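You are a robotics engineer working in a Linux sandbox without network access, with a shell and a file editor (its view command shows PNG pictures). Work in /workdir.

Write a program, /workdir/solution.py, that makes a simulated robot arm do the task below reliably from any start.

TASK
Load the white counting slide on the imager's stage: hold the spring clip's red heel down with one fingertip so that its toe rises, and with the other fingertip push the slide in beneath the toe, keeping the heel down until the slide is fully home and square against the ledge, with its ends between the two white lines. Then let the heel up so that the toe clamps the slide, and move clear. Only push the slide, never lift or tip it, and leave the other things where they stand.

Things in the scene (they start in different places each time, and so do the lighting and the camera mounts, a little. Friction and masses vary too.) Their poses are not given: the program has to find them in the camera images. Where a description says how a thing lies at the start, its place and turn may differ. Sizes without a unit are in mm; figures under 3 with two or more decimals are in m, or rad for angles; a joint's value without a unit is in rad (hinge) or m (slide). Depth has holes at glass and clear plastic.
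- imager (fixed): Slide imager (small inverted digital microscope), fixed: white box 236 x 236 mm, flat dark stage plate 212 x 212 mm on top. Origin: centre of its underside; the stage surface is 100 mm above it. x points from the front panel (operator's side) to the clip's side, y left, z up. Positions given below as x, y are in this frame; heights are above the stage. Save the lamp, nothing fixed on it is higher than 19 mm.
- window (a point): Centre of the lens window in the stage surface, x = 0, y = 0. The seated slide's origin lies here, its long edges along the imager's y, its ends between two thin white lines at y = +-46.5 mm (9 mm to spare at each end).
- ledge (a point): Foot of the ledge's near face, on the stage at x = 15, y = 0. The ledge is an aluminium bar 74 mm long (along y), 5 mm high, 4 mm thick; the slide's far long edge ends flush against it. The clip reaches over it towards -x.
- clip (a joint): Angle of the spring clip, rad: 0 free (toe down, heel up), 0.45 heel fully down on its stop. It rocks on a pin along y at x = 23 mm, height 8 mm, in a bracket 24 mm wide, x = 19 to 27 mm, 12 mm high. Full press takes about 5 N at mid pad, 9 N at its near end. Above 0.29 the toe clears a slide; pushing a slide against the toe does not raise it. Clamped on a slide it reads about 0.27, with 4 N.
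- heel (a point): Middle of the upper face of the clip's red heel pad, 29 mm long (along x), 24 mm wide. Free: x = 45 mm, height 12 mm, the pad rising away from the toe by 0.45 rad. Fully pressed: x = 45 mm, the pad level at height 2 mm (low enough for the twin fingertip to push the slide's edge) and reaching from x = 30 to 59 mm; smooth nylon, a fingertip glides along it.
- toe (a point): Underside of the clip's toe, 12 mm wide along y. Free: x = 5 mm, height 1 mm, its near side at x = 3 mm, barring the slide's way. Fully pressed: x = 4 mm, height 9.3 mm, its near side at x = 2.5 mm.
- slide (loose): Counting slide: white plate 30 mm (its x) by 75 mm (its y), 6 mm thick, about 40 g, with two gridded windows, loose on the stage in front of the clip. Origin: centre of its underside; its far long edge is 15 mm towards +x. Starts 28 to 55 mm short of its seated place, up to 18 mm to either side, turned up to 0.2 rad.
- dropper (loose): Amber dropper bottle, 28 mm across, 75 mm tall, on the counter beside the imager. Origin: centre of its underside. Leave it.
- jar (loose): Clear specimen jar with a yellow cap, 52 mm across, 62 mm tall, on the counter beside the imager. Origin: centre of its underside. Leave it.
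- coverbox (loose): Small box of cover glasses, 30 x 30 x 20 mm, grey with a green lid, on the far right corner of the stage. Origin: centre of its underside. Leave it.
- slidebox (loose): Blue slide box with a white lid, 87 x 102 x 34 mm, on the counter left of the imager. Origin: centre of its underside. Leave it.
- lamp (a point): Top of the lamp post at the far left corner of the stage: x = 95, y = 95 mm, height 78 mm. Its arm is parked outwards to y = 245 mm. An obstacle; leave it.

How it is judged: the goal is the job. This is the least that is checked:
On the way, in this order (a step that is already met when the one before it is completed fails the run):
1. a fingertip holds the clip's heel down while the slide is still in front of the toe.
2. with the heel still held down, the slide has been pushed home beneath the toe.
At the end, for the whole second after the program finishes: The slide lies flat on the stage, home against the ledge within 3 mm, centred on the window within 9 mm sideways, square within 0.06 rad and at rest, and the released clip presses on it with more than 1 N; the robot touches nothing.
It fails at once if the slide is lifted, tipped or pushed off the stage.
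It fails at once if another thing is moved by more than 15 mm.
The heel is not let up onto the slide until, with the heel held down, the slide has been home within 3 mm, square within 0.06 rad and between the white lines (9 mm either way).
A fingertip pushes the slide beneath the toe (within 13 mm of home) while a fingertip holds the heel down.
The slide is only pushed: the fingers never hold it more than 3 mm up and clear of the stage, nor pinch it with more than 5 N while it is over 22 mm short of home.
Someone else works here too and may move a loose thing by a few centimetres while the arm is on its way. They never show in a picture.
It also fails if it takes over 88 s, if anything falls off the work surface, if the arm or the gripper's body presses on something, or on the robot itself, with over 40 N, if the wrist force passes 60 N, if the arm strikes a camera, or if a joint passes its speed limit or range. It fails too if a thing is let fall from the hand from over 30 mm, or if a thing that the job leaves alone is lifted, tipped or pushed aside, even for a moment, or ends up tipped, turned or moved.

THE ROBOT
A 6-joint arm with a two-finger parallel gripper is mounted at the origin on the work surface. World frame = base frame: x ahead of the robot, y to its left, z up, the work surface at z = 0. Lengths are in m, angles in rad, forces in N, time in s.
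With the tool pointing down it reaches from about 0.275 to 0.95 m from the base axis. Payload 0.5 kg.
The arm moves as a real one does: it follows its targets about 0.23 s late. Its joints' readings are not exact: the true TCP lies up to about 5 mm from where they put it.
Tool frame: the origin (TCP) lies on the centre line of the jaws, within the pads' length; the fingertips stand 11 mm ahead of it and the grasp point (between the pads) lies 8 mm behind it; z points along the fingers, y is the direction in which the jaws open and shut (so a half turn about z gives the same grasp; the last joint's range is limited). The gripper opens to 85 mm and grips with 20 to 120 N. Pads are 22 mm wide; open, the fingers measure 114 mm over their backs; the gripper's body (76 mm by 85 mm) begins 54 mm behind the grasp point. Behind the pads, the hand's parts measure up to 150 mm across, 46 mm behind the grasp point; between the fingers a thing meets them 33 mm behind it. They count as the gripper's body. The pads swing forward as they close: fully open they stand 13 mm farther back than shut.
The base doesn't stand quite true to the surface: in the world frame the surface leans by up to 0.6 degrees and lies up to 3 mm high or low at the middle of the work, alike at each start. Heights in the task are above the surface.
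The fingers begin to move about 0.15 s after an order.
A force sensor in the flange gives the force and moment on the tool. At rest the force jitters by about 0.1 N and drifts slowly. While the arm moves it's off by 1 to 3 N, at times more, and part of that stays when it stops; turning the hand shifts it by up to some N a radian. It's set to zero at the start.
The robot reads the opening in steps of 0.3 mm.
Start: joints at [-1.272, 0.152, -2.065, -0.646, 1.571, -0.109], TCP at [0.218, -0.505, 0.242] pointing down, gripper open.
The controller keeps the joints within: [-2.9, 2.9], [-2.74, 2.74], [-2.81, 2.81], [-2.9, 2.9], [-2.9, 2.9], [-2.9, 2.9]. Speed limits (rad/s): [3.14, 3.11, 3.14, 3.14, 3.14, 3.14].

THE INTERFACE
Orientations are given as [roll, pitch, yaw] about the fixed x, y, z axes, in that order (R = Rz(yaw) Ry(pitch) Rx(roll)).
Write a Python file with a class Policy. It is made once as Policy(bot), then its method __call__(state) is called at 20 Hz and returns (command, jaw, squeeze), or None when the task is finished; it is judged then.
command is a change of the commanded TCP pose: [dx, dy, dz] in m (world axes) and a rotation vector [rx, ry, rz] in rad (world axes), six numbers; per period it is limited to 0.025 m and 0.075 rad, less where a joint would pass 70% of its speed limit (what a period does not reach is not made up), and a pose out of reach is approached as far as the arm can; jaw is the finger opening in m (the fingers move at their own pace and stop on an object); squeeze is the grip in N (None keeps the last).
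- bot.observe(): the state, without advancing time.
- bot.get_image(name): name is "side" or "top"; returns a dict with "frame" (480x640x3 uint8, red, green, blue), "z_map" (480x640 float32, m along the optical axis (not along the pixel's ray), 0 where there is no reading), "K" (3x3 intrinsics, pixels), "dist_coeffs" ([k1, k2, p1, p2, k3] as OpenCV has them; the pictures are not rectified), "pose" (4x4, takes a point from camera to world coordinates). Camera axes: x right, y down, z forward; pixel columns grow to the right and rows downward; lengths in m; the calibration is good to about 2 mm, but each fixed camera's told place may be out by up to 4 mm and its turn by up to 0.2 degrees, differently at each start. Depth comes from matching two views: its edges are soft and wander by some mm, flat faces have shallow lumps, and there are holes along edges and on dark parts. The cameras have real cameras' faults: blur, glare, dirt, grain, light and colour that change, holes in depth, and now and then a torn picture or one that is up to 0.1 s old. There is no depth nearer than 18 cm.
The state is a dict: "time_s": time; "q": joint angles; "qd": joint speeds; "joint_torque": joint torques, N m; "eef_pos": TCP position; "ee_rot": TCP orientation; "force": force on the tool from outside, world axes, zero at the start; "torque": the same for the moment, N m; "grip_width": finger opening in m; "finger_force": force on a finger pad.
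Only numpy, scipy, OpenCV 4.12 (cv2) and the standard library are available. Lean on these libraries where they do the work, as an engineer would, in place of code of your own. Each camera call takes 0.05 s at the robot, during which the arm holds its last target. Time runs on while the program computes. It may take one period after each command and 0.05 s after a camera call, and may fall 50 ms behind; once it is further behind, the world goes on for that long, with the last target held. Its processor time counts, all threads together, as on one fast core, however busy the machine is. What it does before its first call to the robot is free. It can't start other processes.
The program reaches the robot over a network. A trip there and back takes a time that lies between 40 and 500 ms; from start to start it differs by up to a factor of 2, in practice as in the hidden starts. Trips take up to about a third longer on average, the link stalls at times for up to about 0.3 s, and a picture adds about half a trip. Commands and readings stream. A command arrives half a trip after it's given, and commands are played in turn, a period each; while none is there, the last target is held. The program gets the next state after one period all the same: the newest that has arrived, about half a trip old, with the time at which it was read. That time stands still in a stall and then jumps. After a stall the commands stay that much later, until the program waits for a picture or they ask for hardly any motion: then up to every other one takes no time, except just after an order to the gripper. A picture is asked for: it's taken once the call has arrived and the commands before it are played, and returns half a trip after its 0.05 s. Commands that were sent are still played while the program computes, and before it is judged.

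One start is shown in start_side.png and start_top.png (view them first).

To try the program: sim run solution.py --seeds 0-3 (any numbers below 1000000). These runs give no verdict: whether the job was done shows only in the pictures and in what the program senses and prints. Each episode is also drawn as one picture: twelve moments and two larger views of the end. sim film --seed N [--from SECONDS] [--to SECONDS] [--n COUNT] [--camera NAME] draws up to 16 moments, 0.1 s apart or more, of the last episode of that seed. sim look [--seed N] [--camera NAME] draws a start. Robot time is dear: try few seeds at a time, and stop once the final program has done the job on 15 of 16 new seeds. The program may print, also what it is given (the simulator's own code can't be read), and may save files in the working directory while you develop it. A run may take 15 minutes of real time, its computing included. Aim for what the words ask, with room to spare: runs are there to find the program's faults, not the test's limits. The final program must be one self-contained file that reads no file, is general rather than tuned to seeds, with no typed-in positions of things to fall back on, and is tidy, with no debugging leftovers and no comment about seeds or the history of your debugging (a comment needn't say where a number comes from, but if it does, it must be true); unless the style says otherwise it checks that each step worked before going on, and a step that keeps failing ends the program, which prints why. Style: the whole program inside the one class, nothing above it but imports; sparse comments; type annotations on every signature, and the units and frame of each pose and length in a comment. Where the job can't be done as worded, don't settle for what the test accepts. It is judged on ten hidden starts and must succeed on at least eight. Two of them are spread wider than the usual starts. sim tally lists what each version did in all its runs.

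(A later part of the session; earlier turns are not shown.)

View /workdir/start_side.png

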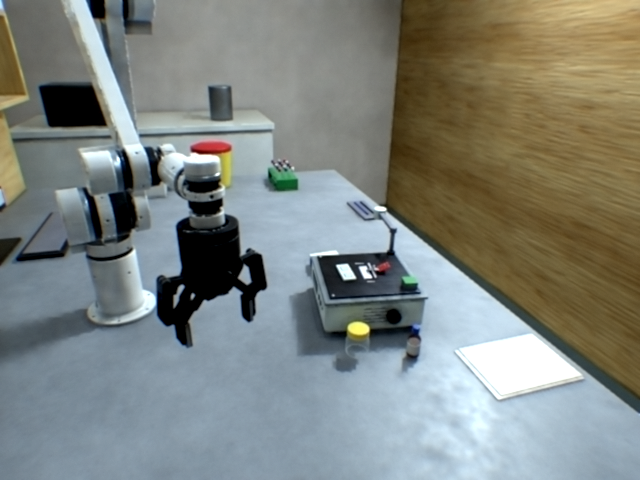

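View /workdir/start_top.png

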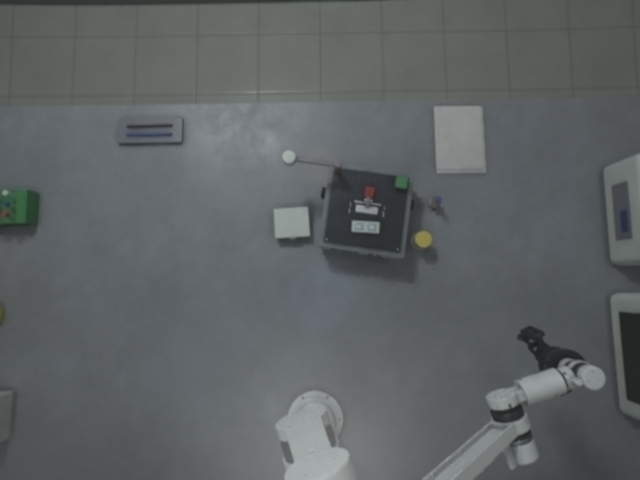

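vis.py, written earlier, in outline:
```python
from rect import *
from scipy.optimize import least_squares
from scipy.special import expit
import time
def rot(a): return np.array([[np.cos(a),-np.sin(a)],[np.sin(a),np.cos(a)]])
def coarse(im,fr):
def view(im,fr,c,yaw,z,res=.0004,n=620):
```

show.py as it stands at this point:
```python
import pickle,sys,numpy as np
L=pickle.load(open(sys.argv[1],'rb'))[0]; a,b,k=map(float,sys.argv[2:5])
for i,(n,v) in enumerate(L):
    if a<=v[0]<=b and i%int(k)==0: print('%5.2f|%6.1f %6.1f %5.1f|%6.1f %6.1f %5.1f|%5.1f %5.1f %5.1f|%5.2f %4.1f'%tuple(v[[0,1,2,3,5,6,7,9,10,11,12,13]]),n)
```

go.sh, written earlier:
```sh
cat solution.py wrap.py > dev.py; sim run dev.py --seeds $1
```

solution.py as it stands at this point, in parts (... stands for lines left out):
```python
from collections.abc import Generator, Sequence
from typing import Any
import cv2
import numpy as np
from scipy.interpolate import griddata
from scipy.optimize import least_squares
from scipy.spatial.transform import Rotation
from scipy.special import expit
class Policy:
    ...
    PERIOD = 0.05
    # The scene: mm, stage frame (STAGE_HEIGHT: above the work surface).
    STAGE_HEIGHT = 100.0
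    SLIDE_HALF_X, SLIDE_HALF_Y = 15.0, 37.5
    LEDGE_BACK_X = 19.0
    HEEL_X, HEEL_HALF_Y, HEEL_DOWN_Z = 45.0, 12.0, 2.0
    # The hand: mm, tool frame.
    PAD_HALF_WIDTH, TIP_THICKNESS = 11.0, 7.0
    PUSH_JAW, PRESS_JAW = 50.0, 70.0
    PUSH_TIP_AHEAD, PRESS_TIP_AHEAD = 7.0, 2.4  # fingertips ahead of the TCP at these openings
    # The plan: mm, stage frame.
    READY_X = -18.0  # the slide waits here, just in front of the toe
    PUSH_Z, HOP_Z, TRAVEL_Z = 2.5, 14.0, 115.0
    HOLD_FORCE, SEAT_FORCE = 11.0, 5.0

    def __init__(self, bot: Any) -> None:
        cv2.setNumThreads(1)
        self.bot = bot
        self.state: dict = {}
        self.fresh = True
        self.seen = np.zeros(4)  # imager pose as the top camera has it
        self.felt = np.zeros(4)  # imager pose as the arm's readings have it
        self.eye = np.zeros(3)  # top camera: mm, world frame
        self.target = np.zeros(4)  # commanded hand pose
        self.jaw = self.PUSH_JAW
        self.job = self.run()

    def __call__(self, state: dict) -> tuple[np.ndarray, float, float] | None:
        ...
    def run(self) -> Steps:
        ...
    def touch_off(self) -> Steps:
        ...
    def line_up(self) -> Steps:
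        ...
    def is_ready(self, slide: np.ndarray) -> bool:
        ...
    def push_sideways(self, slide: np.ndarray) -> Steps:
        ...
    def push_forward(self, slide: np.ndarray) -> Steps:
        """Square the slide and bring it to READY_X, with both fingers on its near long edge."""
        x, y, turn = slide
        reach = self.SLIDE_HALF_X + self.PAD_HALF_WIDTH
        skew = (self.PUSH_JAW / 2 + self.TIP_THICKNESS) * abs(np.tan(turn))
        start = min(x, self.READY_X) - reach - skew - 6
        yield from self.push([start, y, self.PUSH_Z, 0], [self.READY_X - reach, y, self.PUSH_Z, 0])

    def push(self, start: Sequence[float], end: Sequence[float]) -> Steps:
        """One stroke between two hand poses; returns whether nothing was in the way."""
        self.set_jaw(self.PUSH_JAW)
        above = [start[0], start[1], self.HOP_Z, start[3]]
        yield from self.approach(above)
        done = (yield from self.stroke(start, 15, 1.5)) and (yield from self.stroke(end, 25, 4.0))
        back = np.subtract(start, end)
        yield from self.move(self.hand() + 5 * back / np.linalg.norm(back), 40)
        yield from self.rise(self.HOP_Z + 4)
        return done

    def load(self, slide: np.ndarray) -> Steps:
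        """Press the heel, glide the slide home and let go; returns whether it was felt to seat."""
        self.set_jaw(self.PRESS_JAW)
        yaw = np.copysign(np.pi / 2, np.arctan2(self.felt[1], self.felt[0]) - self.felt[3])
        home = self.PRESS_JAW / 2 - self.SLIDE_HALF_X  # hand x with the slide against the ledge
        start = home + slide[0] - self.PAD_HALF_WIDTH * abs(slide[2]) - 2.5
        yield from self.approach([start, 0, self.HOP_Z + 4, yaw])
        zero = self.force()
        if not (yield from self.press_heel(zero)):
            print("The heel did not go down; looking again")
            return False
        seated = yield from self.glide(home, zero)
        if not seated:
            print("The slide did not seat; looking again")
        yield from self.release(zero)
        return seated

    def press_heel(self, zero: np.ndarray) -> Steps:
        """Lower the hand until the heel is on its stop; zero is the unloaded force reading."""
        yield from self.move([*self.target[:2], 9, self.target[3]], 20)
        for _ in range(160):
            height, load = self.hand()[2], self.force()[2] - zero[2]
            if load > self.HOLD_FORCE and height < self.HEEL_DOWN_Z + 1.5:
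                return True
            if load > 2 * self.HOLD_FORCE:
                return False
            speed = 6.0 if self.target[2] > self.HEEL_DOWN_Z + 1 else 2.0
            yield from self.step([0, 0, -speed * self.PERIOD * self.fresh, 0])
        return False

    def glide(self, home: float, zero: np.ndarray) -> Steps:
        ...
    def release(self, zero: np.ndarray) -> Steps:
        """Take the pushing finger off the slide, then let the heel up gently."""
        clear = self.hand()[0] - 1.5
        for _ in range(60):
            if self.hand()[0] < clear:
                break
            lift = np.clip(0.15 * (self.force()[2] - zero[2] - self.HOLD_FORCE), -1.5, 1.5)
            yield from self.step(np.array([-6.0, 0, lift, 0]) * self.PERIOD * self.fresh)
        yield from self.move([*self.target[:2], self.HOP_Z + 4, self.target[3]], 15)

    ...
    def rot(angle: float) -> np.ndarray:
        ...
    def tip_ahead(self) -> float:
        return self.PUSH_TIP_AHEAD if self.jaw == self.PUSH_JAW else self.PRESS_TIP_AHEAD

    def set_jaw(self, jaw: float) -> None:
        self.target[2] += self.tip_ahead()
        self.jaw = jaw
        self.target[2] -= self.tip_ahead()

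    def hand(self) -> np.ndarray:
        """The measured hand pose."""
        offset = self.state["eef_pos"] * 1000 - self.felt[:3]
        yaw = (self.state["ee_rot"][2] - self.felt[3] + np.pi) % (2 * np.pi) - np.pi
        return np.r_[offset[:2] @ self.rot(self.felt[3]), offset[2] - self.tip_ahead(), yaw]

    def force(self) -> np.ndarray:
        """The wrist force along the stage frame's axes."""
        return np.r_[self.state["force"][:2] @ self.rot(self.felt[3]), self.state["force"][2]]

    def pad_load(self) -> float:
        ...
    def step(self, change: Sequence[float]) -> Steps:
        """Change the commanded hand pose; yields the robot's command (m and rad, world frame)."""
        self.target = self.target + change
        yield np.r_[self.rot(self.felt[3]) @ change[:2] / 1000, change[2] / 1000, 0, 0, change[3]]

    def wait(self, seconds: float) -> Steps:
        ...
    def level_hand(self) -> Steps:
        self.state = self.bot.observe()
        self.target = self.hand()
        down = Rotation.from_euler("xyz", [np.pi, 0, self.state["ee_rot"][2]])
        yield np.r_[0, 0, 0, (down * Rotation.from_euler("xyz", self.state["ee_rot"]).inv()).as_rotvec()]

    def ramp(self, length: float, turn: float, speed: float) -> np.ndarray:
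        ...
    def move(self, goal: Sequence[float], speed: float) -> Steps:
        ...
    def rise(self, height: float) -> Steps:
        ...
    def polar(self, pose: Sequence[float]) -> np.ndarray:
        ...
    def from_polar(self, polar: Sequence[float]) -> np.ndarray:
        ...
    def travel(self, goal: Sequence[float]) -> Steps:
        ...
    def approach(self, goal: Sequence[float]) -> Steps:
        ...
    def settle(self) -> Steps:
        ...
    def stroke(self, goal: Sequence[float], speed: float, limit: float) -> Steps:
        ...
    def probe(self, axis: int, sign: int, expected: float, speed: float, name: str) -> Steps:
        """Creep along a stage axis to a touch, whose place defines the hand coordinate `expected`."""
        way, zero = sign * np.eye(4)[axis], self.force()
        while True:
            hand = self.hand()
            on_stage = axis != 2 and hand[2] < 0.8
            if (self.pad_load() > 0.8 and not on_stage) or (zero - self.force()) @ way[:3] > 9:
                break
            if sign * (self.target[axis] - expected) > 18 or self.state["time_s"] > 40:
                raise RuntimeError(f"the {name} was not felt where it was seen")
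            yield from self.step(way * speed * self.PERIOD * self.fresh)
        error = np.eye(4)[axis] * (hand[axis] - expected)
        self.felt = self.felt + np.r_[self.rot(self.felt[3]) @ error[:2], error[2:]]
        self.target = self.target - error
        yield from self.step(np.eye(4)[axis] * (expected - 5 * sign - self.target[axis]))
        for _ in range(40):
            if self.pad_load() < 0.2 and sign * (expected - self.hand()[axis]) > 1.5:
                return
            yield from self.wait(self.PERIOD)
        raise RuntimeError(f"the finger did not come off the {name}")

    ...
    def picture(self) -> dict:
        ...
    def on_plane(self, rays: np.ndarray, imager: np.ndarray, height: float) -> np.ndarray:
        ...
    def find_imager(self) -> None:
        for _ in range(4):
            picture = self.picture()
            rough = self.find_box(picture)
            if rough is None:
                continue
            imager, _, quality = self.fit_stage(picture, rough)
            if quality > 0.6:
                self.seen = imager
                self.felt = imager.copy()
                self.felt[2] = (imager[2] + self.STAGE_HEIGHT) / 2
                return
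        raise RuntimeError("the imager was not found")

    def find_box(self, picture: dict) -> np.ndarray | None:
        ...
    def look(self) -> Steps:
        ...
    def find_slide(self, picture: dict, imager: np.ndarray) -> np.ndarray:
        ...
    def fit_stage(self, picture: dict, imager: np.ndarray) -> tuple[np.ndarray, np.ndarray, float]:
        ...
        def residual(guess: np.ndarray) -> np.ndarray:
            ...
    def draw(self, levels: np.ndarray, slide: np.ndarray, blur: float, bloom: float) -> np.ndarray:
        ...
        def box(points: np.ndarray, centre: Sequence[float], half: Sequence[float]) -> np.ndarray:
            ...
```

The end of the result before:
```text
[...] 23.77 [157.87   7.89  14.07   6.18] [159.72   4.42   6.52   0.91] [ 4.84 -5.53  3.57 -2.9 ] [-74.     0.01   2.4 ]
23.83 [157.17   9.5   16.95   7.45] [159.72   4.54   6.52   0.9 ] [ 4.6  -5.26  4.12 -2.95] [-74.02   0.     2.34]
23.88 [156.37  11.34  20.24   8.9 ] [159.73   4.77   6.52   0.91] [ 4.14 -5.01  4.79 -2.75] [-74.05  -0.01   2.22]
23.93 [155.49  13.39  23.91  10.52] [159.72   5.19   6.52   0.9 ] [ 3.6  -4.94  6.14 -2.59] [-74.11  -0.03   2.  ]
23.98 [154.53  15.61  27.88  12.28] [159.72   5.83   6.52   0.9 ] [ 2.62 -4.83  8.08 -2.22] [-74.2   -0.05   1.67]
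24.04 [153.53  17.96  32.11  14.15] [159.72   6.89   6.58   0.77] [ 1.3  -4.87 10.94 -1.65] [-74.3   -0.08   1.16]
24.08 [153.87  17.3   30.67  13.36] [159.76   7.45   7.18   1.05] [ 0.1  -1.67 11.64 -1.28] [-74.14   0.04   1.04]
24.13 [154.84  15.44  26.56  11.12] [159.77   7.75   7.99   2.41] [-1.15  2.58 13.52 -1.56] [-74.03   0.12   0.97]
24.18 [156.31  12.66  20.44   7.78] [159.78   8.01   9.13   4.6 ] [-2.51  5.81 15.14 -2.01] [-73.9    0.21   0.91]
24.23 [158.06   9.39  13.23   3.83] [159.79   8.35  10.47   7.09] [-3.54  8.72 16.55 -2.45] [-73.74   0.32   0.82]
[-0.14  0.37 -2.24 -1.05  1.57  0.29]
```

```bash
cd /workdir; cat > lean.py <<'E'
from vis import *
np.set_printoptions(precision=4,suppress=True)
for f in sorted(glob.glob('d/data_*.pkl')):
    d=pickle.load(open(f,'rb')); im=d['top'][0]; P=cloud(im); fr=im['frame'].astype(float); _,c,yaw,z,_=coarse(im,fr)
    out=[]
    for m in ((im['z_map']>0)&(abs(P[...,2])<.015)&(np.linalg.norm(P[...,:2]-c,axis=-1)<.45),(im['z_map']>0)&(abs(P[...,2]-z)<.015)&(abs((P[...,:2]-c)@rot(yaw)).max(-1)<.1)):
        p=P[m]; A=np.c_[p[:,:2]-c,np.ones(len(p))]; out.append(np.linalg.lstsq(A,p[:,2])[0])
    print(c,*out)
E
python3 lean.py
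```

```text
[ 0.5863 -0.1494] [-0.0001  0.0057  0.0034] [ 0.0014 -0.0012  0.1039]
[0.5018 0.0522] [-0.0055  0.0113 -0.0014] [-0.0005  0.0116  0.0993]
[0.5689 0.0316] [-0.0035  0.0088  0.0035] [-0.0004  0.0068  0.1047]
[ 0.5795 -0.0916] [-0.0032  0.0025  0.0014] [-0.0023  0.0028  0.1026]
[ 0.5844 -0.1912] [-0.003   0.0034  0.0028] [-0.0002  0.0018  0.1033]
[0.5917 0.0439] [-0.0052  0.0079 -0.0033] [-0.0023  0.0035  0.0979]
[0.5666 0.0157] [-0.0043  0.0079 -0.0016] [-0.0028  0.0072  0.0991]
[0.564  0.0482] [-0.0018  0.0066  0.0002] [0.0032 0.0094 0.1011]
[0.5164 0.1635] [-0.0039  0.0081  0.0018] [0.0026 0.0022 0.1031]
[ 0.5147 -0.1425] [-0.0043  0.0086  0.0036] [-0.0043  0.0105  0.1039]
[0.6083 0.0449] [-0.0039  0.0067  0.0007] [0.0023 0.0048 0.1017]
[0.4185 0.2346] [-0.003   0.0095  0.0043] [0.0019 0.0085 0.1051]
[ 0.5105 -0.0551] [-0.0064  0.006  -0.001 ] [-0.0067  0.0074  0.1   ]
[ 0.6343 -0.0661] [-0.0014  0.0058  0.0026] [-0.0051  0.0011  0.1028]
[ 0.6454 -0.1153] [-0.0031  0.0051 -0.0004] [-0.003   0.0027  0.1001]
```

```bash
cd /workdir; python3 - <<'E'
import re
s=open('solution.py').read()
def rep(a,b):
    global s
    assert s.count(a)==1,a
    s=s.replace(a,b)
def method(name,new):
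    global s
    m=re.search(r'    def %s\(.*?(?=\n    (def |@|# ----)|\Z)'%name,s,re.S); s=s[:m.start()]+new.lstrip('\n')+s[m.end():]
rep("PUSH_TIP_AHEAD, PRESS_TIP_AHEAD = 7.0, 2.4","PUSH_TIP_AHEAD, PRESS_TIP_AHEAD = 7.0, 2.7")
rep("50.0, 70.0","50.0, 69.0"); rep("TIP_THICKNESS = 11.0, 7.0","TIP_THICKNESS = 11.0, 6.7")
rep("2.5, 14.0, 115.0","3.2, 14.0, 115.0")
rep("""        self.eye = np""","""        self.axes = np.eye(3)  # the stage frame's axes in the world frame, with the surface's lean
        self.eye = np""")
method('push','''
    def push(self, start: Sequence[float], end: Sequence[float]) -> Steps:
        """One stroke between two hand poses; returns whether nothing was in the way."""
        self.set_jaw(self.PUSH_JAW)
        way = np.subtract(end, start) / np.linalg.norm(np.subtract(end, start))
        up = np.array([0, 0, self.HOP_Z - start[2], 0])
        # A joint sticks when it reverses and the tip then dips, so the hand comes in on a slant.
        yield from self.approach(start - 15 * way + up)
        done = yield from self.stroke([(start - 8 * way + 0.7 * up, 18), (start, 14), (end, 20)])
        yield from self.move(self.hand() - 5 * way + 0.2 * up, 100)
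        yield from self.rise(self.HOP_Z + 4)
        return done
''')
method('stroke','''
    def stroke(self, legs: list[tuple[Sequence[float], float]]) -> Steps:
        """Follow (hand pose, speed in mm/s) legs; returns False as soon as the pads meet more than the slide."""
        for goal, speed in legs:
            while (left := np.linalg.norm(goal - self.target)) > 0.01:
                if self.pad_load() > 2.5:
                    return False
                yield from self.step((goal - self.target) * min(1, speed * self.PERIOD / left) * self.fresh)
        for command in self.settle():
            yield command
            if self.pad_load() > 2.5:
                return False
        return True
''')
method('hand','''
    def hand(self) -> np.ndarray:
        """The measured hand pose."""
        place = (self.state["eef_pos"] * 1000 - self.felt[:3]) @ self.axes - [0, 0, self.tip_ahead()]
        return np.r_[place, (self.state["ee_rot"][2] - self.felt[3] + np.pi) % (2 * np.pi) - np.pi]
''')
rep('''np.r_[self.state["force"][:2] @ self.rot(self.felt[3]), self.state["force"][2]]''','''self.state["force"] @ self.axes''')
rep('''np.r_[self.rot(self.felt[3]) @ change[:2] / 1000, change[2] / 1000, 0, 0, change[3]]''','''np.r_[self.axes @ change[:3] / 1000, self.axes[:, 2] * change[3]]''')
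rep('''down = Rotation.from_euler("xyz", [np.pi, 0, self.state["ee_rot"][2]])''','''down = Rotation.from_matrix(self.axes) * Rotation.from_euler("xyz", [np.pi, 0, self.target[3]])''')
rep('''self.felt + np.r_[self.rot(self.felt[3]) @ error[:2], error[2:]]''','''self.felt + np.r_[self.axes @ error[:3], 0]''')
rep('''                return
        raise RuntimeError("the imager was not found")
''','''                self.axes = self.find_lean(picture) @ Rotation.from_euler("z", imager[3]).as_matrix()
                return
        raise RuntimeError("the imager was not found")

    def find_lean(self, picture: dict) -> np.ndarray:
        """The rotation from level to the work surface round the imager, world frame."""
        points = self.eye + picture["rays"] * picture["depth"][..., None] - [*self.seen[:2], 0]
        surface = points[(abs(points[..., 2]) < 15) & (np.linalg.norm(points, axis=2) < 450)]
        slope = np.linalg.lstsq(np.c_[surface[:, :2], np.ones(len(surface))], surface[:, 2])[0]
        return Rotation.from_rotvec(np.clip([slope[1], -slope[0], 0], -0.011, 0.011)).as_matrix()
''')
rep('''        yield from self.approach([start, 0, self.HOP_Z + 4, yaw])
        zero = self.force()
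        if not (yield from self.press_heel(zero)):''','''        yield from self.approach([start - 7, 0, self.HOP_Z + 8, yaw])
        zero = self.force()
        yield from self.move([start - 1.5, 0, 12, yaw], 15)
        if not (yield from self.press_heel(zero)):''')
rep('''        yield from self.move([*self.target[:2], 9, self.target[3]], 20)
''','')
rep('''speed = 6.0 if self.target[2] > self.HEEL_DOWN_Z + 1 else 2.0
            yield from self.step([0, 0, -speed * self.PERIOD * self.fresh, 0])''','''speed = 7.0 if self.target[2] > self.HEEL_DOWN_Z + 1 else 2.0
            yield from self.step(np.array([0.25, 0, -1, 0]) * speed * self.PERIOD * self.fresh)''')
rep("yield from self.move([*self.target[:2], self.HOP_Z + 4, self.target[3]], 15)","yield from self.move([self.target[0] - 2, 0, self.HOP_Z + 6, self.target[3]], 15)")
open('solution.py','w').write(s)
E
sh go.sh 4; python3 show.py logs/590_43.pkl 17.5 60 2 | grep -v -e travel -e look
```

```text
seed 4: ran (45.84 s, 1.22 s of it while the program computed)
  peaks (forces smoothed over 0.04 s; joint_speed as a share of its limit): {'wrist_N': 23.94, 'joint_speed': 0.53}
  printed:
    t 0.0 dim [-0.24 -1.19  0.   -0.01] slide [-38.32  -4.08] -0.130 q 0.98
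    t 15.0 dim [-0.04  0.02  0.   -0.  ] slide [-38.35  -4.11] -0.130 q 0.98
    t 27.4 dim [ 0.18 -0.    0.    0.  ] slide [-19.29   1.81] -0.018 q 0.97
    press True 35.7583 [1.04 0.61 1.39 1.57] [-6.27 -0.55 11.26]
    glide True 38.8167 [20.48  1.01  0.94  1.57] [-11.97  -1.14  14.65]
    t 43.5 dim [ 0.04 -0.11  0.   -0.  ] slide [-0.14  2.51] -0.007 q 0.98
    Loaded: x -0.1 mm, y 2.5 mm, turned -0.007 rad
    logs/590_43.pkl felt-seen [-1.56  2.99  2.75] seen [590.76  43.77  96.84  -0.3 ]
seed 4 drawn, picture: /workdir/pics/film_19_4.png
1 run
17.53| -50.1  -93.5  14.0| -49.1  -92.1  53.6|  0.8   1.0   0.7| 0.00 50.0 line_up/push_sideways/push/push/approach/settle/wait
17.62| -50.1  -93.5  14.0| -49.8  -92.4  37.2|  2.4  -1.0  -0.1| 0.00 50.0 line_up/push_sideways/push/push/approach/settle/wait
17.73| -50.1  -93.5  14.0| -50.6  -92.6  24.0|  2.5   0.5  -0.6| 0.00 50.0 line_up/push_sideways/push/push/approach/settle/wait
17.82| -50.1  -93.5  14.0| -50.3  -92.8  19.4|  2.1  -0.4   0.5| 0.00 50.0 line_up/push_sideways/push/push/approach/settle/wait
17.92| -50.1  -93.5  14.0| -49.8  -93.0  17.4|  2.0  -0.1   0.2| 0.00 50.0 line_up/push_sideways/push/push/approach/settle/wait
18.02| -50.1  -93.5  14.0| -49.7  -93.2  16.1|  2.1  -0.6   0.5| 0.00 50.0 line_up/push_sideways/push/push/approach/settle/wait
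18.12| -50.1  -93.5  14.0| -49.8  -93.4  15.3|  2.9  -0.1   0.5| 0.00 50.0 line_up/push_sideways/push/push/approach/settle/wait
18.23| -50.1  -93.5  14.0| -49.9  -93.5  14.6|  2.5  -0.6   0.3| 0.00 50.0 line_up/push_sideways/push/push/approach/settle/wait
18.32| -50.1  -93.5  14.0| -50.0  -93.5  14.2|  2.4  -0.6   0.2| 0.00 50.0 line_up/push_sideways/push/push/approach/settle/wait
18.43| -50.0  -92.7  13.6| -50.1  -93.5  14.0|  2.5  -0.5   0.2| 0.00 50.0 line_up/push_sideways/push/push/stroke
18.52| -49.7  -91.1  12.9| -50.1  -93.6  13.9|  2.4  -0.9   0.1| 0.00 50.0 line_up/push_sideways/push/push/stroke
18.62| -49.5  -89.5  12.1| -50.1  -93.6  13.8|  2.4  -0.6   0.1| 0.00 50.0 line_up/push_sideways/push/push/stroke
18.73| -49.3  -87.9  11.4| -50.1  -93.6  13.4|  2.2  -0.5   0.3| 0.00 50.0 line_up/push_sideways/push/push/stroke
18.82| -49.2  -86.6  10.8| -50.2  -93.6  12.4|  2.0  -0.4  -0.3| 0.00 50.0 line_up/push_sideways/push/push/stroke
18.93| -49.0  -85.6   9.8| -50.5  -92.6  11.3|  1.9  -0.3   0.8| 0.00 50.0 line_up/push_sideways/push/push/stroke
19.02| -48.9  -84.6   8.8| -51.1  -90.6  10.2|  2.1  -0.3   0.4| 0.00 50.0 line_up/push_sideways/push/push/stroke
19.12| -48.8  -83.6   7.9| -51.4  -88.7   9.2|  1.7  -0.5  -0.3| 0.00 50.0 line_up/push_sideways/push/push/stroke
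19.23| -48.6  -82.6   6.9| -50.5  -86.9   9.0|  1.7  -0.4   0.2| 0.00 50.0 line_up/push_sideways/push/push/stroke
19.32| -48.5  -81.6   6.0| -49.7  -85.5   8.6|  2.3  -0.9   0.4| 0.00 50.0 line_up/push_sideways/push/push/stroke
19.43| -48.4  -80.6   5.0| -49.3  -84.3   7.9|  1.6  -0.8   0.1| 0.00 50.0 line_up/push_sideways/push/push/stroke
19.52| -48.2  -79.5   4.0| -49.1  -83.3   7.1|  2.1  -0.1   0.3| 0.00 50.0 line_up/push_sideways/push/push/stroke
19.62| -48.1  -78.7   3.2| -48.8  -82.2   6.1|  2.1   0.0   0.5| 0.00 50.0 line_up/push_sideways/push/push/stroke
19.73| -47.9  -76.7   3.2| -48.6  -81.1   5.1|  1.6  -0.7   0.2| 0.00 50.0 line_up/push_sideways/push/push/stroke
19.82| -47.6  -74.7   3.2| -48.5  -80.2   4.3|  1.5  -0.5   0.7| 0.00 50.0 line_up/push_sideways/push/push/stroke
19.93| -47.3  -72.7   3.2| -48.3  -78.9   3.5|  1.7   0.1   0.5| 0.00 50.0 line_up/push_sideways/push/push/stroke
20.02| -47.1  -70.7   3.2| -48.1  -77.5   3.2|  2.5  -0.5  -0.4| 0.00 50.0 line_up/push_sideways/push/push/stroke
20.12| -46.8  -68.8   3.2| -47.8  -75.7   3.2|  1.7  -0.3  -0.2| 0.00 50.0 line_up/push_sideways/push/push/stroke
20.23| -46.8  -68.6   3.2| -47.4  -73.8   3.2|  2.5  -0.1   0.2| 0.00 50.0 line_up/push_sideways/push/push
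20.32| -46.8  -68.6   3.2| -47.0  -71.8   3.3|  2.5  -0.7   0.0| 0.06 50.0 line_up/push_sideways/push/push
20.43| -46.8  -68.6   3.2| -46.6  -70.2   3.3|  2.7  -0.4  -0.1| 0.07 50.0 line_up/push_sideways/push/push
20.52| -46.8  -68.6   3.2| -46.5  -69.3   3.3|  2.2  -0.4   0.2| 0.12 50.0 line_up/push_sideways/push/push
20.63| -46.8  -68.6   3.2| -46.6  -68.9   3.2|  1.9  -0.7   0.4| 0.11 50.0 line_up/push_sideways/push/push
20.73| -46.9  -69.9   3.7| -46.7  -68.8   3.2|  2.0  -0.6   0.3| 0.11 50.0 line_up/push_sideways/push/push/move
20.82| -47.4  -73.8   5.3| -46.8  -68.8   3.1|  1.9  -0.7   0.2| 0.11 50.0 line_up/push_sideways/push/push/move
20.92| -47.4  -73.8  14.8| -46.8  -68.8   3.0|  1.7  -0.7   0.1| 0.01 50.0 line_up/push_sideways/push/push/rise/move
21.02| -48.4  -72.0  17.9| -47.1  -68.8   2.8|  1.2  -0.5   0.2| 0.00 50.0 line_up/push_forward/push/push/approach/move
21.12| -55.9  -58.6  17.2| -47.9  -69.7   3.2|  1.1  -0.2  -0.4| 0.00 50.0 line_up/push_forward/push/push/approach/move
21.23| -68.2  -36.9  16.0| -48.2  -71.1   8.5|  2.4  -0.4  -0.2| 0.00 50.0 line_up/push_forward/push/push/approach/move
21.32| -80.4  -15.2  14.8| -48.1  -70.4  14.6|  2.5  -1.1  -0.1| 0.00 50.0 line_up/push_forward/push/push/approach/move
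21.43| -87.9   -1.8  14.1| -51.4  -61.6  17.6|  2.9  -0.8   0.6| 0.00 50.0 line_up/push_forward/push/push/approach/move
21.52| -89.0    0.0  14.0| -60.7  -47.0  16.6|  1.4  -0.2   0.7| 0.00 50.0 line_up/push_forward/push/push/approach/settle/wait
21.62| -89.0    0.0  14.0| -71.5  -29.2  15.2|  1.3  -0.8  -0.4| 0.00 50.0 line_up/push_forward/push/push/approach/settle/wait
21.73| -89.0    0.0  14.0| -80.1  -14.0  14.6|  1.3  -0.6  -0.1| 0.00 50.0 line_up/push_forward/push/push/approach/settle/wait
21.82| -89.0    0.0  14.0| -84.7   -6.5  14.2|  1.9   0.1  -0.2| 0.00 50.0 line_up/push_forward/push/push/approach/settle/wait
21.93| -89.0    0.0  14.0| -87.0   -3.1  13.9|  1.7  -0.4   0.6| 0.00 50.0 line_up/push_forward/push/push/approach/settle/wait
22.02| -89.0    0.0  14.0| -88.0   -1.6  13.8|  2.5   0.7   0.3| 0.00 50.0 line_up/push_forward/push/push/approach/settle/wait
22.12| -89.0    0.0  14.0| -88.4   -0.9  13.8|  2.6  -0.3  -0.0| 0.00 50.0 line_up/push_forward/push/push/approach/settle/wait
22.23| -89.0    0.0  14.0| -88.7   -0.6  13.8|  2.8   0.0   0.1| 0.00 50.0 line_up/push_forward/push/push/approach/settle/wait
22.32| -88.1    0.0  13.6| -88.9   -0.3  13.8|  2.6   0.0   0.1| 0.00 50.0 line_up/push_forward/push/push/stroke
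22.43| -86.5    0.0  12.9| -89.0   -0.2  13.8|  2.7   0.0   0.1| 0.00 50.0 line_up/push_forward/push/push/stroke
22.52| -84.9    0.0  12.1| -89.0   -0.1  13.8|  2.4  -0.0   0.1| 0.00 50.0 line_up/push_forward/push/push/stroke
22.63| -83.2    0.0  11.4| -88.9   -0.1  13.9|  2.4  -0.3   0.2| 0.00 50.0 line_up/push_forward/push/push/stroke
22.73| -82.0    0.0  10.8| -88.8   -0.1  13.9|  2.6  -0.2   0.6| 0.00 50.0 line_up/push_forward/push/push/stroke
22.82| -80.9    0.0   9.8| -88.1    0.1  13.0|  2.0  -0.3   0.0| 0.00 50.0 line_up/push_forward/push/push/stroke
22.93| -79.9    0.0   8.8| -86.0    0.8  11.9|  2.7  -0.7  -0.2| 0.00 50.0 line_up/push_forward/push/push/stroke
23.03| -78.9    0.0   7.9| -84.2    1.4  10.8|  2.2   0.2   0.6| 0.00 50.0 line_up/push_forward/push/push/stroke
23.12| -77.9    0.0   6.9| -82.8    1.2  10.0|  1.6   0.1  -0.0| 0.00 50.0 line_up/push_forward/push/push/stroke
23.23| -76.9    0.0   6.0| -81.3    0.8   9.1|  2.2  -0.1   0.8| 0.00 50.0 line_up/push_forward/push/push/stroke
23.32| -75.9    0.0   5.0| -80.0    0.4   8.1|  1.7  -0.3   0.1| 0.00 50.0 line_up/push_forward/push/push/stroke
23.43| -74.8    0.0   4.0| -78.8    0.2   7.2|  2.2  -0.3   0.5| 0.00 50.0 line_up/push_forward/push/push/stroke
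23.52| -74.0    0.0   3.2| -77.6    0.0   6.2|  2.2  -0.2   0.1| 0.00 50.0 line_up/push_forward/push/push/stroke
23.62| -72.0    0.0   3.2| -76.6   -0.0   5.3|  2.0  -0.3   0.1| 0.00 50.0 line_up/push_forward/push/push/stroke
23.73| -70.0    0.0   3.2| -75.5   -0.0   4.3|  2.1  -0.6   0.4| 0.00 50.0 line_up/push_forward/push/push/stroke
23.82| -68.0    0.0   3.2| -74.4   -0.1   3.6|  2.3  -0.4   0.6| 0.00 50.0 line_up/push_forward/push/push/stroke
23.93| -66.0    0.0   3.2| -72.8   -0.0   3.3|  1.8  -0.6  -0.2| 0.00 50.0 line_up/push_forward/push/push/stroke
24.02| -64.0    0.0   3.2| -70.6    0.1   3.4|  2.2   0.4   0.3| 0.00 50.0 line_up/push_forward/push/push/stroke
24.12| -62.0    0.0   3.2| -68.4    0.2   3.6|  2.5  -0.2   0.4| 0.00 50.0 line_up/push_forward/push/push/stroke
24.23| -60.0    0.0   3.2| -66.7    0.1   3.4|  1.8  -0.1   0.2| 0.00 50.0 line_up/push_forward/push/push/stroke
24.32| -58.0    0.0   3.2| -64.9    0.1   3.2|  2.0  -0.0  -0.1| 0.19 50.0 line_up/push_forward/push/push/stroke
24.43| -56.0    0.0   3.2| -63.0    0.0   3.2|  2.2  -0.3   0.1| 0.27 50.0 line_up/push_forward/push/push/stroke
24.52| -54.0    0.0   3.2| -61.0    0.0   3.1|  1.6  -0.3   0.2| 0.30 50.0 line_up/push_forward/push/push/stroke
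24.62| -52.0    0.0   3.2| -59.1    0.0   3.0|  2.0   0.3  -0.2| 0.08 50.0 line_up/push_forward/push/push/stroke
24.73| -50.0    0.0   3.2| -57.2   -0.0   3.0|  1.8   0.2   0.1| 0.13 50.0 line_up/push_forward/push/push/stroke
24.82| -48.0    0.0   3.2| -55.2   -0.0   3.0|  2.2  -0.2   0.0| 0.12 50.0 line_up/push_forward/push/push/stroke
24.93| -46.0    0.0   3.2| -53.2   -0.0   3.0|  1.8  -0.5  -0.2| 0.12 50.0 line_up/push_forward/push/push/stroke
25.02| -44.0    0.0   3.2| -51.2   -0.0   3.0|  2.3  -0.7  -0.1| 0.11 50.0 line_up/push_forward/push/push/stroke
25.12| -44.0    0.0   3.2| -49.2   -0.0   3.0|  2.3  -0.2   0.1| 0.11 50.0 line_up/push_forward/push/push
25.23| -44.0    0.0   3.2| -47.2   -0.0   3.0|  2.1  -0.2  -0.0| 0.11 50.0 line_up/push_forward/push/push
25.32| -44.0    0.0   3.2| -45.5   -0.0   3.0|  1.8  -0.9  -0.2| 0.11 50.0 line_up/push_forward/push/push
25.43| -44.0    0.0   3.2| -44.8   -0.0   3.0|  1.6  -0.5  -0.1| 0.12 50.0 line_up/push_forward/push/push
25.52| -44.0    0.0   3.2| -44.4   -0.0   3.0|  1.9  -0.7   0.1| 0.11 50.0 line_up/push_forward/push/push
25.62| -48.0   -0.0   4.6| -44.3   -0.0   3.0|  2.1  -0.4   0.0| 0.10 50.0 line_up/push_forward/push/push/move
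25.73| -49.4   -0.0   8.3| -44.2   -0.0   3.0|  2.0  -0.4  -0.1| 0.09 50.0 line_up/push_forward/push/push/rise/move
25.82| -49.4   -0.0  18.0| -44.2   -0.0   3.0|  2.2  -0.1  -0.1| 0.08 50.0 line_up/push_forward/push/push/rise/move
29.86|  -9.5   -0.0 113.1| -18.3   28.5 119.5|  4.8   1.8   1.2| 0.00 68.9 load/approach/move
29.96|  -9.5   -0.0  99.0| -13.8   17.6 118.6|  5.4   2.1   0.6| 0.00 68.9 load/approach/move
30.07|  -9.5   -0.0  75.1| -10.7    9.7 118.0|  4.2   2.6   0.2| 0.00 68.9 load/approach/move
30.16|  -9.5   -0.0  49.2|  -9.0    6.1 116.8|  3.9   2.7   1.0| 0.00 68.9 load/approach/move
30.26|  -9.5   -0.0  29.4|  -7.9    3.9 109.8|  4.4   3.6   1.1| 0.00 68.9 load/approach/move
30.37|  -9.5    0.0  22.0|  -8.0    2.5  92.0|  4.0   4.4  -1.1| 0.00 68.9 load/approach/move
30.47|  -9.5    0.0  22.0|  -7.9    2.1  70.4|  5.5   3.8  -0.3| 0.00 68.9 load/approach/settle/wait
30.57|  -9.5    0.0  22.0|  -8.6    1.6  47.2|  4.7   2.7   0.6| 0.00 68.9 load/approach/settle/wait
30.67|  -9.5    0.0  22.0|  -9.4    1.3  33.5|  4.6   3.5  -0.6| 0.00 68.9 load/approach/settle/wait
30.76|  -9.5    0.0  22.0|  -9.6    1.1  27.0|  4.4   2.4   0.2| 0.00 68.9 load/approach/settle/wait
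30.88|  -9.5    0.0  22.0|  -9.1    0.7  24.8|  4.2   2.7  -0.1| 0.00 68.9 load/approach/settle/wait
30.98|  -9.5    0.0  22.0|  -9.0    0.5  24.0|  3.9   2.5  -0.2| 0.00 68.9 load/approach/settle/wait
31.07|  -9.5    0.0  22.0|  -9.1    0.3  23.3|  4.0   2.8  -0.2| 0.00 68.9 load/approach/settle/wait
31.16|  -9.5    0.0  22.0|  -9.3    0.1  22.7|  4.8   2.6   0.0| 0.00 68.9 load/approach/settle/wait
31.27|  -9.5    0.0  22.0|  -9.4    0.0  22.3|  4.5   2.6  -0.1| 0.00 68.9 load/approach/settle/wait
31.37|  -9.5    0.0  22.0|  -9.5   -0.0  22.1|  4.3   2.5   0.1| 0.00 68.9 load/approach/settle/wait
31.48|  -9.3    0.0  21.6|  -9.5   -0.0  21.9|  4.4   2.5   0.2| 0.00 68.9 load/move
31.56|  -8.7    0.0  20.5|  -9.5   -0.0  21.9|  4.0   2.2   0.2| 0.00 68.9 load/move
31.66|  -7.8    0.0  18.9|  -9.5   -0.0  21.8|  4.0   2.3   0.4| 0.00 68.9 load/move
31.77|  -6.7    0.0  17.0|  -9.5   -0.1  21.1|  4.1   2.4   0.1| 0.00 68.9 load/move
31.87|  -5.7    0.0  15.1|  -9.4   -0.2  19.9|  4.6   2.5  -0.0| 0.00 68.9 load/move
31.97|  -4.8    0.0  13.5|  -9.4   -0.4  18.0|  4.4   2.5   0.3| 0.00 68.9 load/move
32.07|  -4.2    0.0  12.4|  -9.3   -0.6  15.5|  3.8   2.2   0.1| 0.00 68.9 load/move
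32.17|  -4.0    0.0  12.0|  -8.4   -0.6  13.8|  3.9   2.7  -0.3| 0.00 68.9 load/move
32.27|  -3.8    0.0  11.3|  -6.5   -0.4  13.0|  4.1   2.7  -0.3| 0.00 68.9 load/press_heel/press_heel
32.36|  -3.6    0.0  10.6|  -5.4   -0.2  12.4|  4.4   3.4  -0.6| 0.00 68.9 load/press_heel/press_heel
32.47|  -3.5    0.0   9.9|  -4.7   -0.1  11.8|  3.8   2.9  -0.4| 0.00 68.9 load/press_heel/press_heel
32.58|  -3.3    0.0   9.2|  -4.2   -0.1  11.2|  4.0   2.7  -0.2| 0.00 68.9 load/press_heel/press_heel
32.67|  -3.1    0.0   8.5|  -4.0   -0.0  10.6|  4.2   3.0  -0.1| 0.00 68.9 load/press_heel/press_heel
32.77|  -2.9    0.0   7.8|  -3.7   -0.0   9.9|  4.3   3.0   0.5| 0.00 68.9 load/press_heel/press_heel
32.87|  -2.8    0.0   7.1|  -3.5   -0.0   9.2|  3.5   2.6   0.1| 0.00 68.9 load/press_heel/press_heel
32.97|  -2.6    0.0   6.4|  -3.3   -0.0   8.5|  3.7   2.3   0.3| 0.00 68.9 load/press_heel/press_heel
33.07|  -2.4    0.0   5.7|  -3.1   -0.0   7.8|  3.8   2.3   0.6| 0.56 68.9 load/press_heel/press_heel
33.17|  -2.2    0.0   5.0|  -3.0    0.0   7.3|  1.8   2.4   2.6| 3.18 68.9 load/press_heel/press_heel
33.27|  -2.1    0.0   4.3|  -3.0    0.0   6.5|  0.8   1.5   3.5| 4.39 68.9 load/press_heel/press_heel
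33.38|  -1.9    0.0   3.6|  -2.9    0.1   5.7| -0.2   2.0   4.3| 5.32 68.9 load/press_heel/press_heel
33.47|  -1.7    0.0   2.9|  -2.7    0.1   5.1|  0.0   2.3   4.7| 5.72 68.9 load/press_heel/press_heel
33.58|  -1.7    0.0   2.7|  -2.0    0.3   4.7|  0.1   2.0   5.2| 5.85 68.9 load/press_heel/press_heel
33.67|  -1.6    0.0   2.5|  -1.7    0.4   4.1|  0.1   2.0   5.9| 6.26 68.9 load/press_heel/press_heel
33.77|  -1.6    0.0   2.3|  -1.5    0.4   3.7|  0.2   2.1   6.5| 6.50 68.9 load/press_heel/press_heel
33.84|  -1.5    0.0   2.1|  -1.3    0.4   3.5|  0.4   3.0   6.3| 6.54 68.9 load/press_heel/press_heel
33.84|  -1.5    0.0   2.1|  -1.3    0.4   3.5|  0.4   3.0   6.3| 6.54 68.9 load/press_heel/press_heel
34.07|  -1.5    0.0   2.0|  -0.9    0.4   3.1|  0.4   2.8   6.6| 6.68 68.9 load/press_heel/press_heel
34.17|  -1.4    0.0   1.8|  -0.8    0.4   3.0|  0.4   2.9   6.5| 6.71 68.9 load/press_heel/press_heel
34.27|  -1.4    0.0   1.6|  -0.8    0.4   3.0|  0.3   2.7   6.7| 6.73 68.9 load/press_heel/press_heel
34.37|  -1.3    0.0   1.4|  -0.7    0.4   2.9|  0.3   2.6   6.5| 6.78 68.9 load/press_heel/press_heel
34.47|  -1.3    0.0   1.2|  -0.6    0.4   2.7|  0.0   2.8   6.4| 6.86 68.9 load/press_heel/press_heel
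34.56|  -1.2    0.0   1.0|  -0.5    0.4   2.6|  0.1   2.5   6.8| 6.94 68.9 load/press_heel/press_heel
34.66|  -1.2    0.0   0.8|  -0.4    0.4   2.5|  0.3   2.5   6.9| 7.02 68.9 load/press_heel/press_heel
34.77|  -1.1    0.0   0.6|  -0.3    0.4   2.3|  0.1   2.6   6.9| 7.14 68.9 load/press_heel/press_heel
34.86|  -1.1    0.0   0.4|  -0.2    0.4   2.2|  0.2   2.5   6.6| 7.25 68.9 load/press_heel/press_heel
34.97|  -1.0    0.0   0.2|  -0.1    0.5   2.0|  0.2   2.2   7.1| 7.44 68.9 load/press_heel/press_heel
35.07|  -1.0    0.0   0.0|   0.0    0.5   1.9|  0.1   2.5   7.6| 7.69 68.9 load/press_heel/press_heel
35.17|  -0.9    0.0  -0.2|   0.1    0.5   1.8| -0.4   2.3   8.2| 8.03 68.9 load/press_heel/press_heel
35.26|  -0.9    0.0  -0.4|   0.3    0.5   1.7| -0.1   2.5   8.4| 8.31 68.9 load/press_heel/press_heel
35.37|  -0.8    0.0  -0.6|   0.4    0.5   1.6| -0.5   2.0   8.6| 8.65 68.9 load/press_heel/press_heel
35.46|  -0.8    0.0  -0.8|   0.5    0.5   1.5| -0.3   2.1   9.0| 8.92 68.9 load/press_heel/press_heel
35.57|  -0.7    0.0  -1.0|   0.7    0.6   1.5| -1.0   2.0   9.6| 9.77 68.9 load/press_heel/press_heel
35.67|  -0.7    0.0  -1.2|   0.9    0.6   1.4| -1.4   1.8  10.1|10.48 68.9 load/press_heel/press_heel
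35.76|  -0.3    0.0  -1.3|   1.0    0.6   1.4| -1.7   1.9  11.3|11.12 68.9 load/glide/glide
35.87|   0.5    0.0  -1.3|   1.2    0.6   1.4| -2.4   1.5  12.0|11.86 68.9 load/glide/glide
35.96|   1.3    0.0  -1.3|   1.4    0.7   1.3| -2.6   1.4  12.7|12.59 68.9 load/glide/glide
36.07|   2.1    0.0  -1.2|   1.8    0.7   1.3| -2.4   2.2  12.5|12.41 68.9 load/glide/glide
36.17|   2.9    0.0  -1.2|   2.5    0.8   1.3| -1.6   2.0  11.5|11.87 68.9 load/glide/glide
36.27|   3.7    0.0  -1.2|   3.2    0.9   1.3| -1.6   2.7  11.4|11.06 68.9 load/glide/glide
36.37|   4.5    0.0  -1.2|   4.1    0.9   1.3| -0.8   2.6  10.2|10.18 68.9 load/glide/glide
36.47|   5.3    0.0  -1.3|   4.9    0.9   1.3| -0.4   2.5   9.6| 9.32 68.9 load/glide/glide
36.57|   6.1    0.0  -1.3|   5.8    0.9   1.3| -0.7   2.8   9.6| 9.64 68.9 load/glide/glide
36.66|   6.9    0.0  -1.3|   6.5    0.9   1.3| -0.8   2.7   9.6| 9.44 68.9 load/glide/glide
36.77|   7.7    0.0  -1.3|   7.3    1.0   1.2| -0.4   2.7   9.2| 9.39 68.9 load/glide/glide
36.87|   8.5    0.0  -1.4|   8.2    1.0   1.2| -0.9   2.7   9.3| 9.42 68.9 load/glide/glide
36.97|   9.3    0.0  -1.4|   9.0    1.0   1.2| -0.5   2.7   9.2| 9.44 68.9 load/glide/glide
37.08|  10.1    0.0  -1.4|   9.8    1.0   1.2| -0.3   3.1   8.8| 9.47 68.9 load/glide/glide
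37.17|  10.9    0.0  -1.4|  10.6    1.0   1.2| -0.7   2.5   8.8| 9.49 68.9 load/glide/glide
37.27|  11.7    0.0  -1.5|  11.4    1.0   1.2| -1.3   2.7   9.4| 9.53 68.9 load/glide/glide
37.27|  11.7    0.0  -1.5|  11.4    1.0   1.2| -1.3   2.7   9.4| 9.53 68.9 load/glide/glide
37.27|  11.7    0.0  -1.5|  11.4    1.0   1.2| -1.3   2.7   9.4| 9.53 68.9 load/glide/glide
37.56|  12.5    0.0  -1.5|  13.5    1.0   1.1| -0.8   2.9   9.4| 9.69 68.9 load/glide/glide
37.67|  13.3    0.0  -1.5|  13.8    1.0   1.1| -0.9   2.9   9.1| 9.64 68.9 load/glide/glide
37.77|  14.1    0.0  -1.5|  14.1    1.0   1.1| -0.5   3.0   9.4| 9.68 68.9 load/glide/glide
37.87|  14.9    0.0  -1.6|  14.5    1.0   1.1| -0.9   2.5   8.9| 9.64 68.9 load/glide/glide
37.97|  15.7    0.0  -1.6|  15.2    1.0   1.1| -0.9   2.5   9.0| 9.67 68.9 load/glide/glide
38.08|  16.5    0.0  -1.6|  16.0    1.0   1.1| -0.8   2.5   9.6| 9.70 68.9 load/glide/glide
38.17|  17.3    0.0  -1.7|  16.7    1.0   1.1| -1.2   2.4   9.7| 9.74 68.9 load/glide/glide
38.26|  18.1    0.0  -1.7|  17.4    1.0   1.1| -0.8   2.5   9.9| 9.77 68.9 load/glide/glide
38.37|  18.6    0.0  -1.7|  18.3    1.0   1.1| -0.5   2.3   9.8| 9.79 68.9 load/glide/glide
38.47|  18.8    0.0  -1.7|  19.1    1.0   1.0| -0.8   2.7  10.0| 9.79 68.9 load/glide/glide
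38.57|  19.0    0.0  -1.7|  19.9    1.0   1.0| -0.7   2.6   9.6| 9.75 68.9 load/glide/glide
38.66|  19.2    0.0  -1.7|  20.4    1.0   1.0| -4.2   2.1  13.0|13.70 68.9 load/glide/glide
38.77|  19.4    0.0  -1.7|  20.5    1.0   0.9| -6.8   1.8  14.9|16.28 68.9 load/glide/glide
38.83|  18.8    0.0  -1.6|  20.5    1.0   0.9| -7.3   1.4  14.7|16.71 68.9 load/release
38.97|  18.2    0.0  -1.5|  20.5    1.0   0.9|-10.5   0.4  18.5|21.01 68.9 load/release
39.07|  17.6    0.0  -1.4|  20.5    1.0   0.9|-10.8   0.5  18.3|21.22 68.9 load/release
39.17|  17.0    0.0  -1.3|  20.5    1.0   0.9|-10.5   0.4  18.4|21.22 68.9 load/release
39.26|  16.4    0.0  -1.2|  20.5    1.0   0.9|-10.5   0.4  18.6|21.22 68.9 load/release
39.37|  15.8    0.0  -1.1|  20.5    1.0   0.9|-10.4   0.5  18.4|21.22 68.9 load/release
39.48|  15.2    0.0  -0.9|  20.5    1.0   0.9|-10.7   0.6  18.4|21.22 68.9 load/release
39.57|  14.6    0.0  -0.8|  20.5    1.0   0.9|-10.6   0.4  18.4|21.22 68.9 load/release
39.66|  14.0    0.0  -0.7|  20.5    1.0   0.9|-10.6   0.4  18.5|21.22 68.9 load/release
39.77|  13.4    0.0  -0.6|  20.5    1.0   0.9| -7.8   1.5  19.1|19.89 68.9 load/release
39.86|  12.8    0.0  -0.5|  20.5    1.0   0.9| -6.1   2.1  18.3|18.61 68.9 load/release
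39.97|  12.2    0.0  -0.5|  20.4    1.0   1.0| -0.2   3.8  11.6|12.84 68.9 load/release
40.06|  11.6    0.0  -0.5|  20.3    0.9   1.0|  3.3   4.1   8.6| 9.44 68.9 load/release
40.17|  11.0    0.0  -0.6|  20.2    0.9   1.1|  6.8   4.6   5.8| 6.07 68.9 load/release
40.19|  10.7    0.0  -0.6|  20.1    0.8   1.1|  6.9   4.2   5.9| 6.12 68.9 load/release
40.37|  10.1    0.0  -0.7|  19.2    0.6   1.2|  7.4   3.2   6.0| 6.09 68.9 load/release
40.47|   9.8    0.0  -0.6|  18.7    0.4   1.2|  7.5   2.9   6.0| 6.15 68.9 load/release/move
40.57|   9.8    0.0  -0.1|  18.2    0.3   1.2|  7.7   3.3   6.3| 6.24 68.9 load/release/move
40.67|   9.7    0.0   0.9|  17.7    0.2   1.2|  7.8   3.7   6.6| 6.31 68.9 load/release/move
40.77|   9.5    0.0   2.3|  17.3    0.1   1.2|  7.8   3.5   6.1| 5.98 68.9 load/release/move
40.87|   9.4    0.0   4.1|  16.9   -0.1   1.3|  7.3   3.1   4.7| 4.69 68.9 load/release/move
40.97|   9.2    0.0   6.2|  15.7   -0.4   1.3|  7.0   4.1   4.8| 4.61 68.9 load/release/move
41.07|   8.9    0.0   8.5|  13.1   -1.1   1.6|  6.0   2.8   2.2| 3.27 68.9 load/release/move
41.17|   8.7    0.0  10.8|  11.2   -1.6   2.9|  5.4   3.3   2.7| 2.86 68.9 load/release/move
41.26|   8.5    0.0  13.1|  10.3   -1.5   4.6|  6.4   2.3   2.4| 2.60 68.9 load/release/move
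41.37|   8.3    0.0  15.2|   9.1   -1.1   6.6|  5.2   2.5   0.1| 0.00 68.9 load/release/move
41.47|   8.1    0.0  17.0|   7.8   -0.7   8.0|  4.8   2.7  -0.4| 0.00 68.9 load/release/move
41.57|   8.0    0.0  18.4|   7.5   -0.5  10.4|  4.6   2.6  -0.0| 0.00 68.9 load/release/move
41.67|   7.9    0.0  19.4|   7.2   -0.3  12.7|  4.0   2.6   0.1| 0.00 68.9 load/release/move
41.77|   7.8    0.0  19.9|   6.9   -0.3  14.6|  4.6   2.7  -0.1| 0.00 68.9 load/release/move
43.46|-152.3  220.1 130.0|-137.5  207.8 128.9|  3.9   3.5   0.4| 0.00 68.9 wait
44.28|-152.3  220.1 130.0|-152.2  220.1 129.9|  4.7   2.9  -0.5| 0.00 68.9 wait
44.38|-152.3  220.1 130.0|-152.3  220.1 129.8|  4.4   3.0  -0.2| 0.00 68.9 wait
44.48|-152.3  220.1 130.0|-152.3  220.1 129.8|  4.6   3.0  -0.4| 0.00 68.9
```

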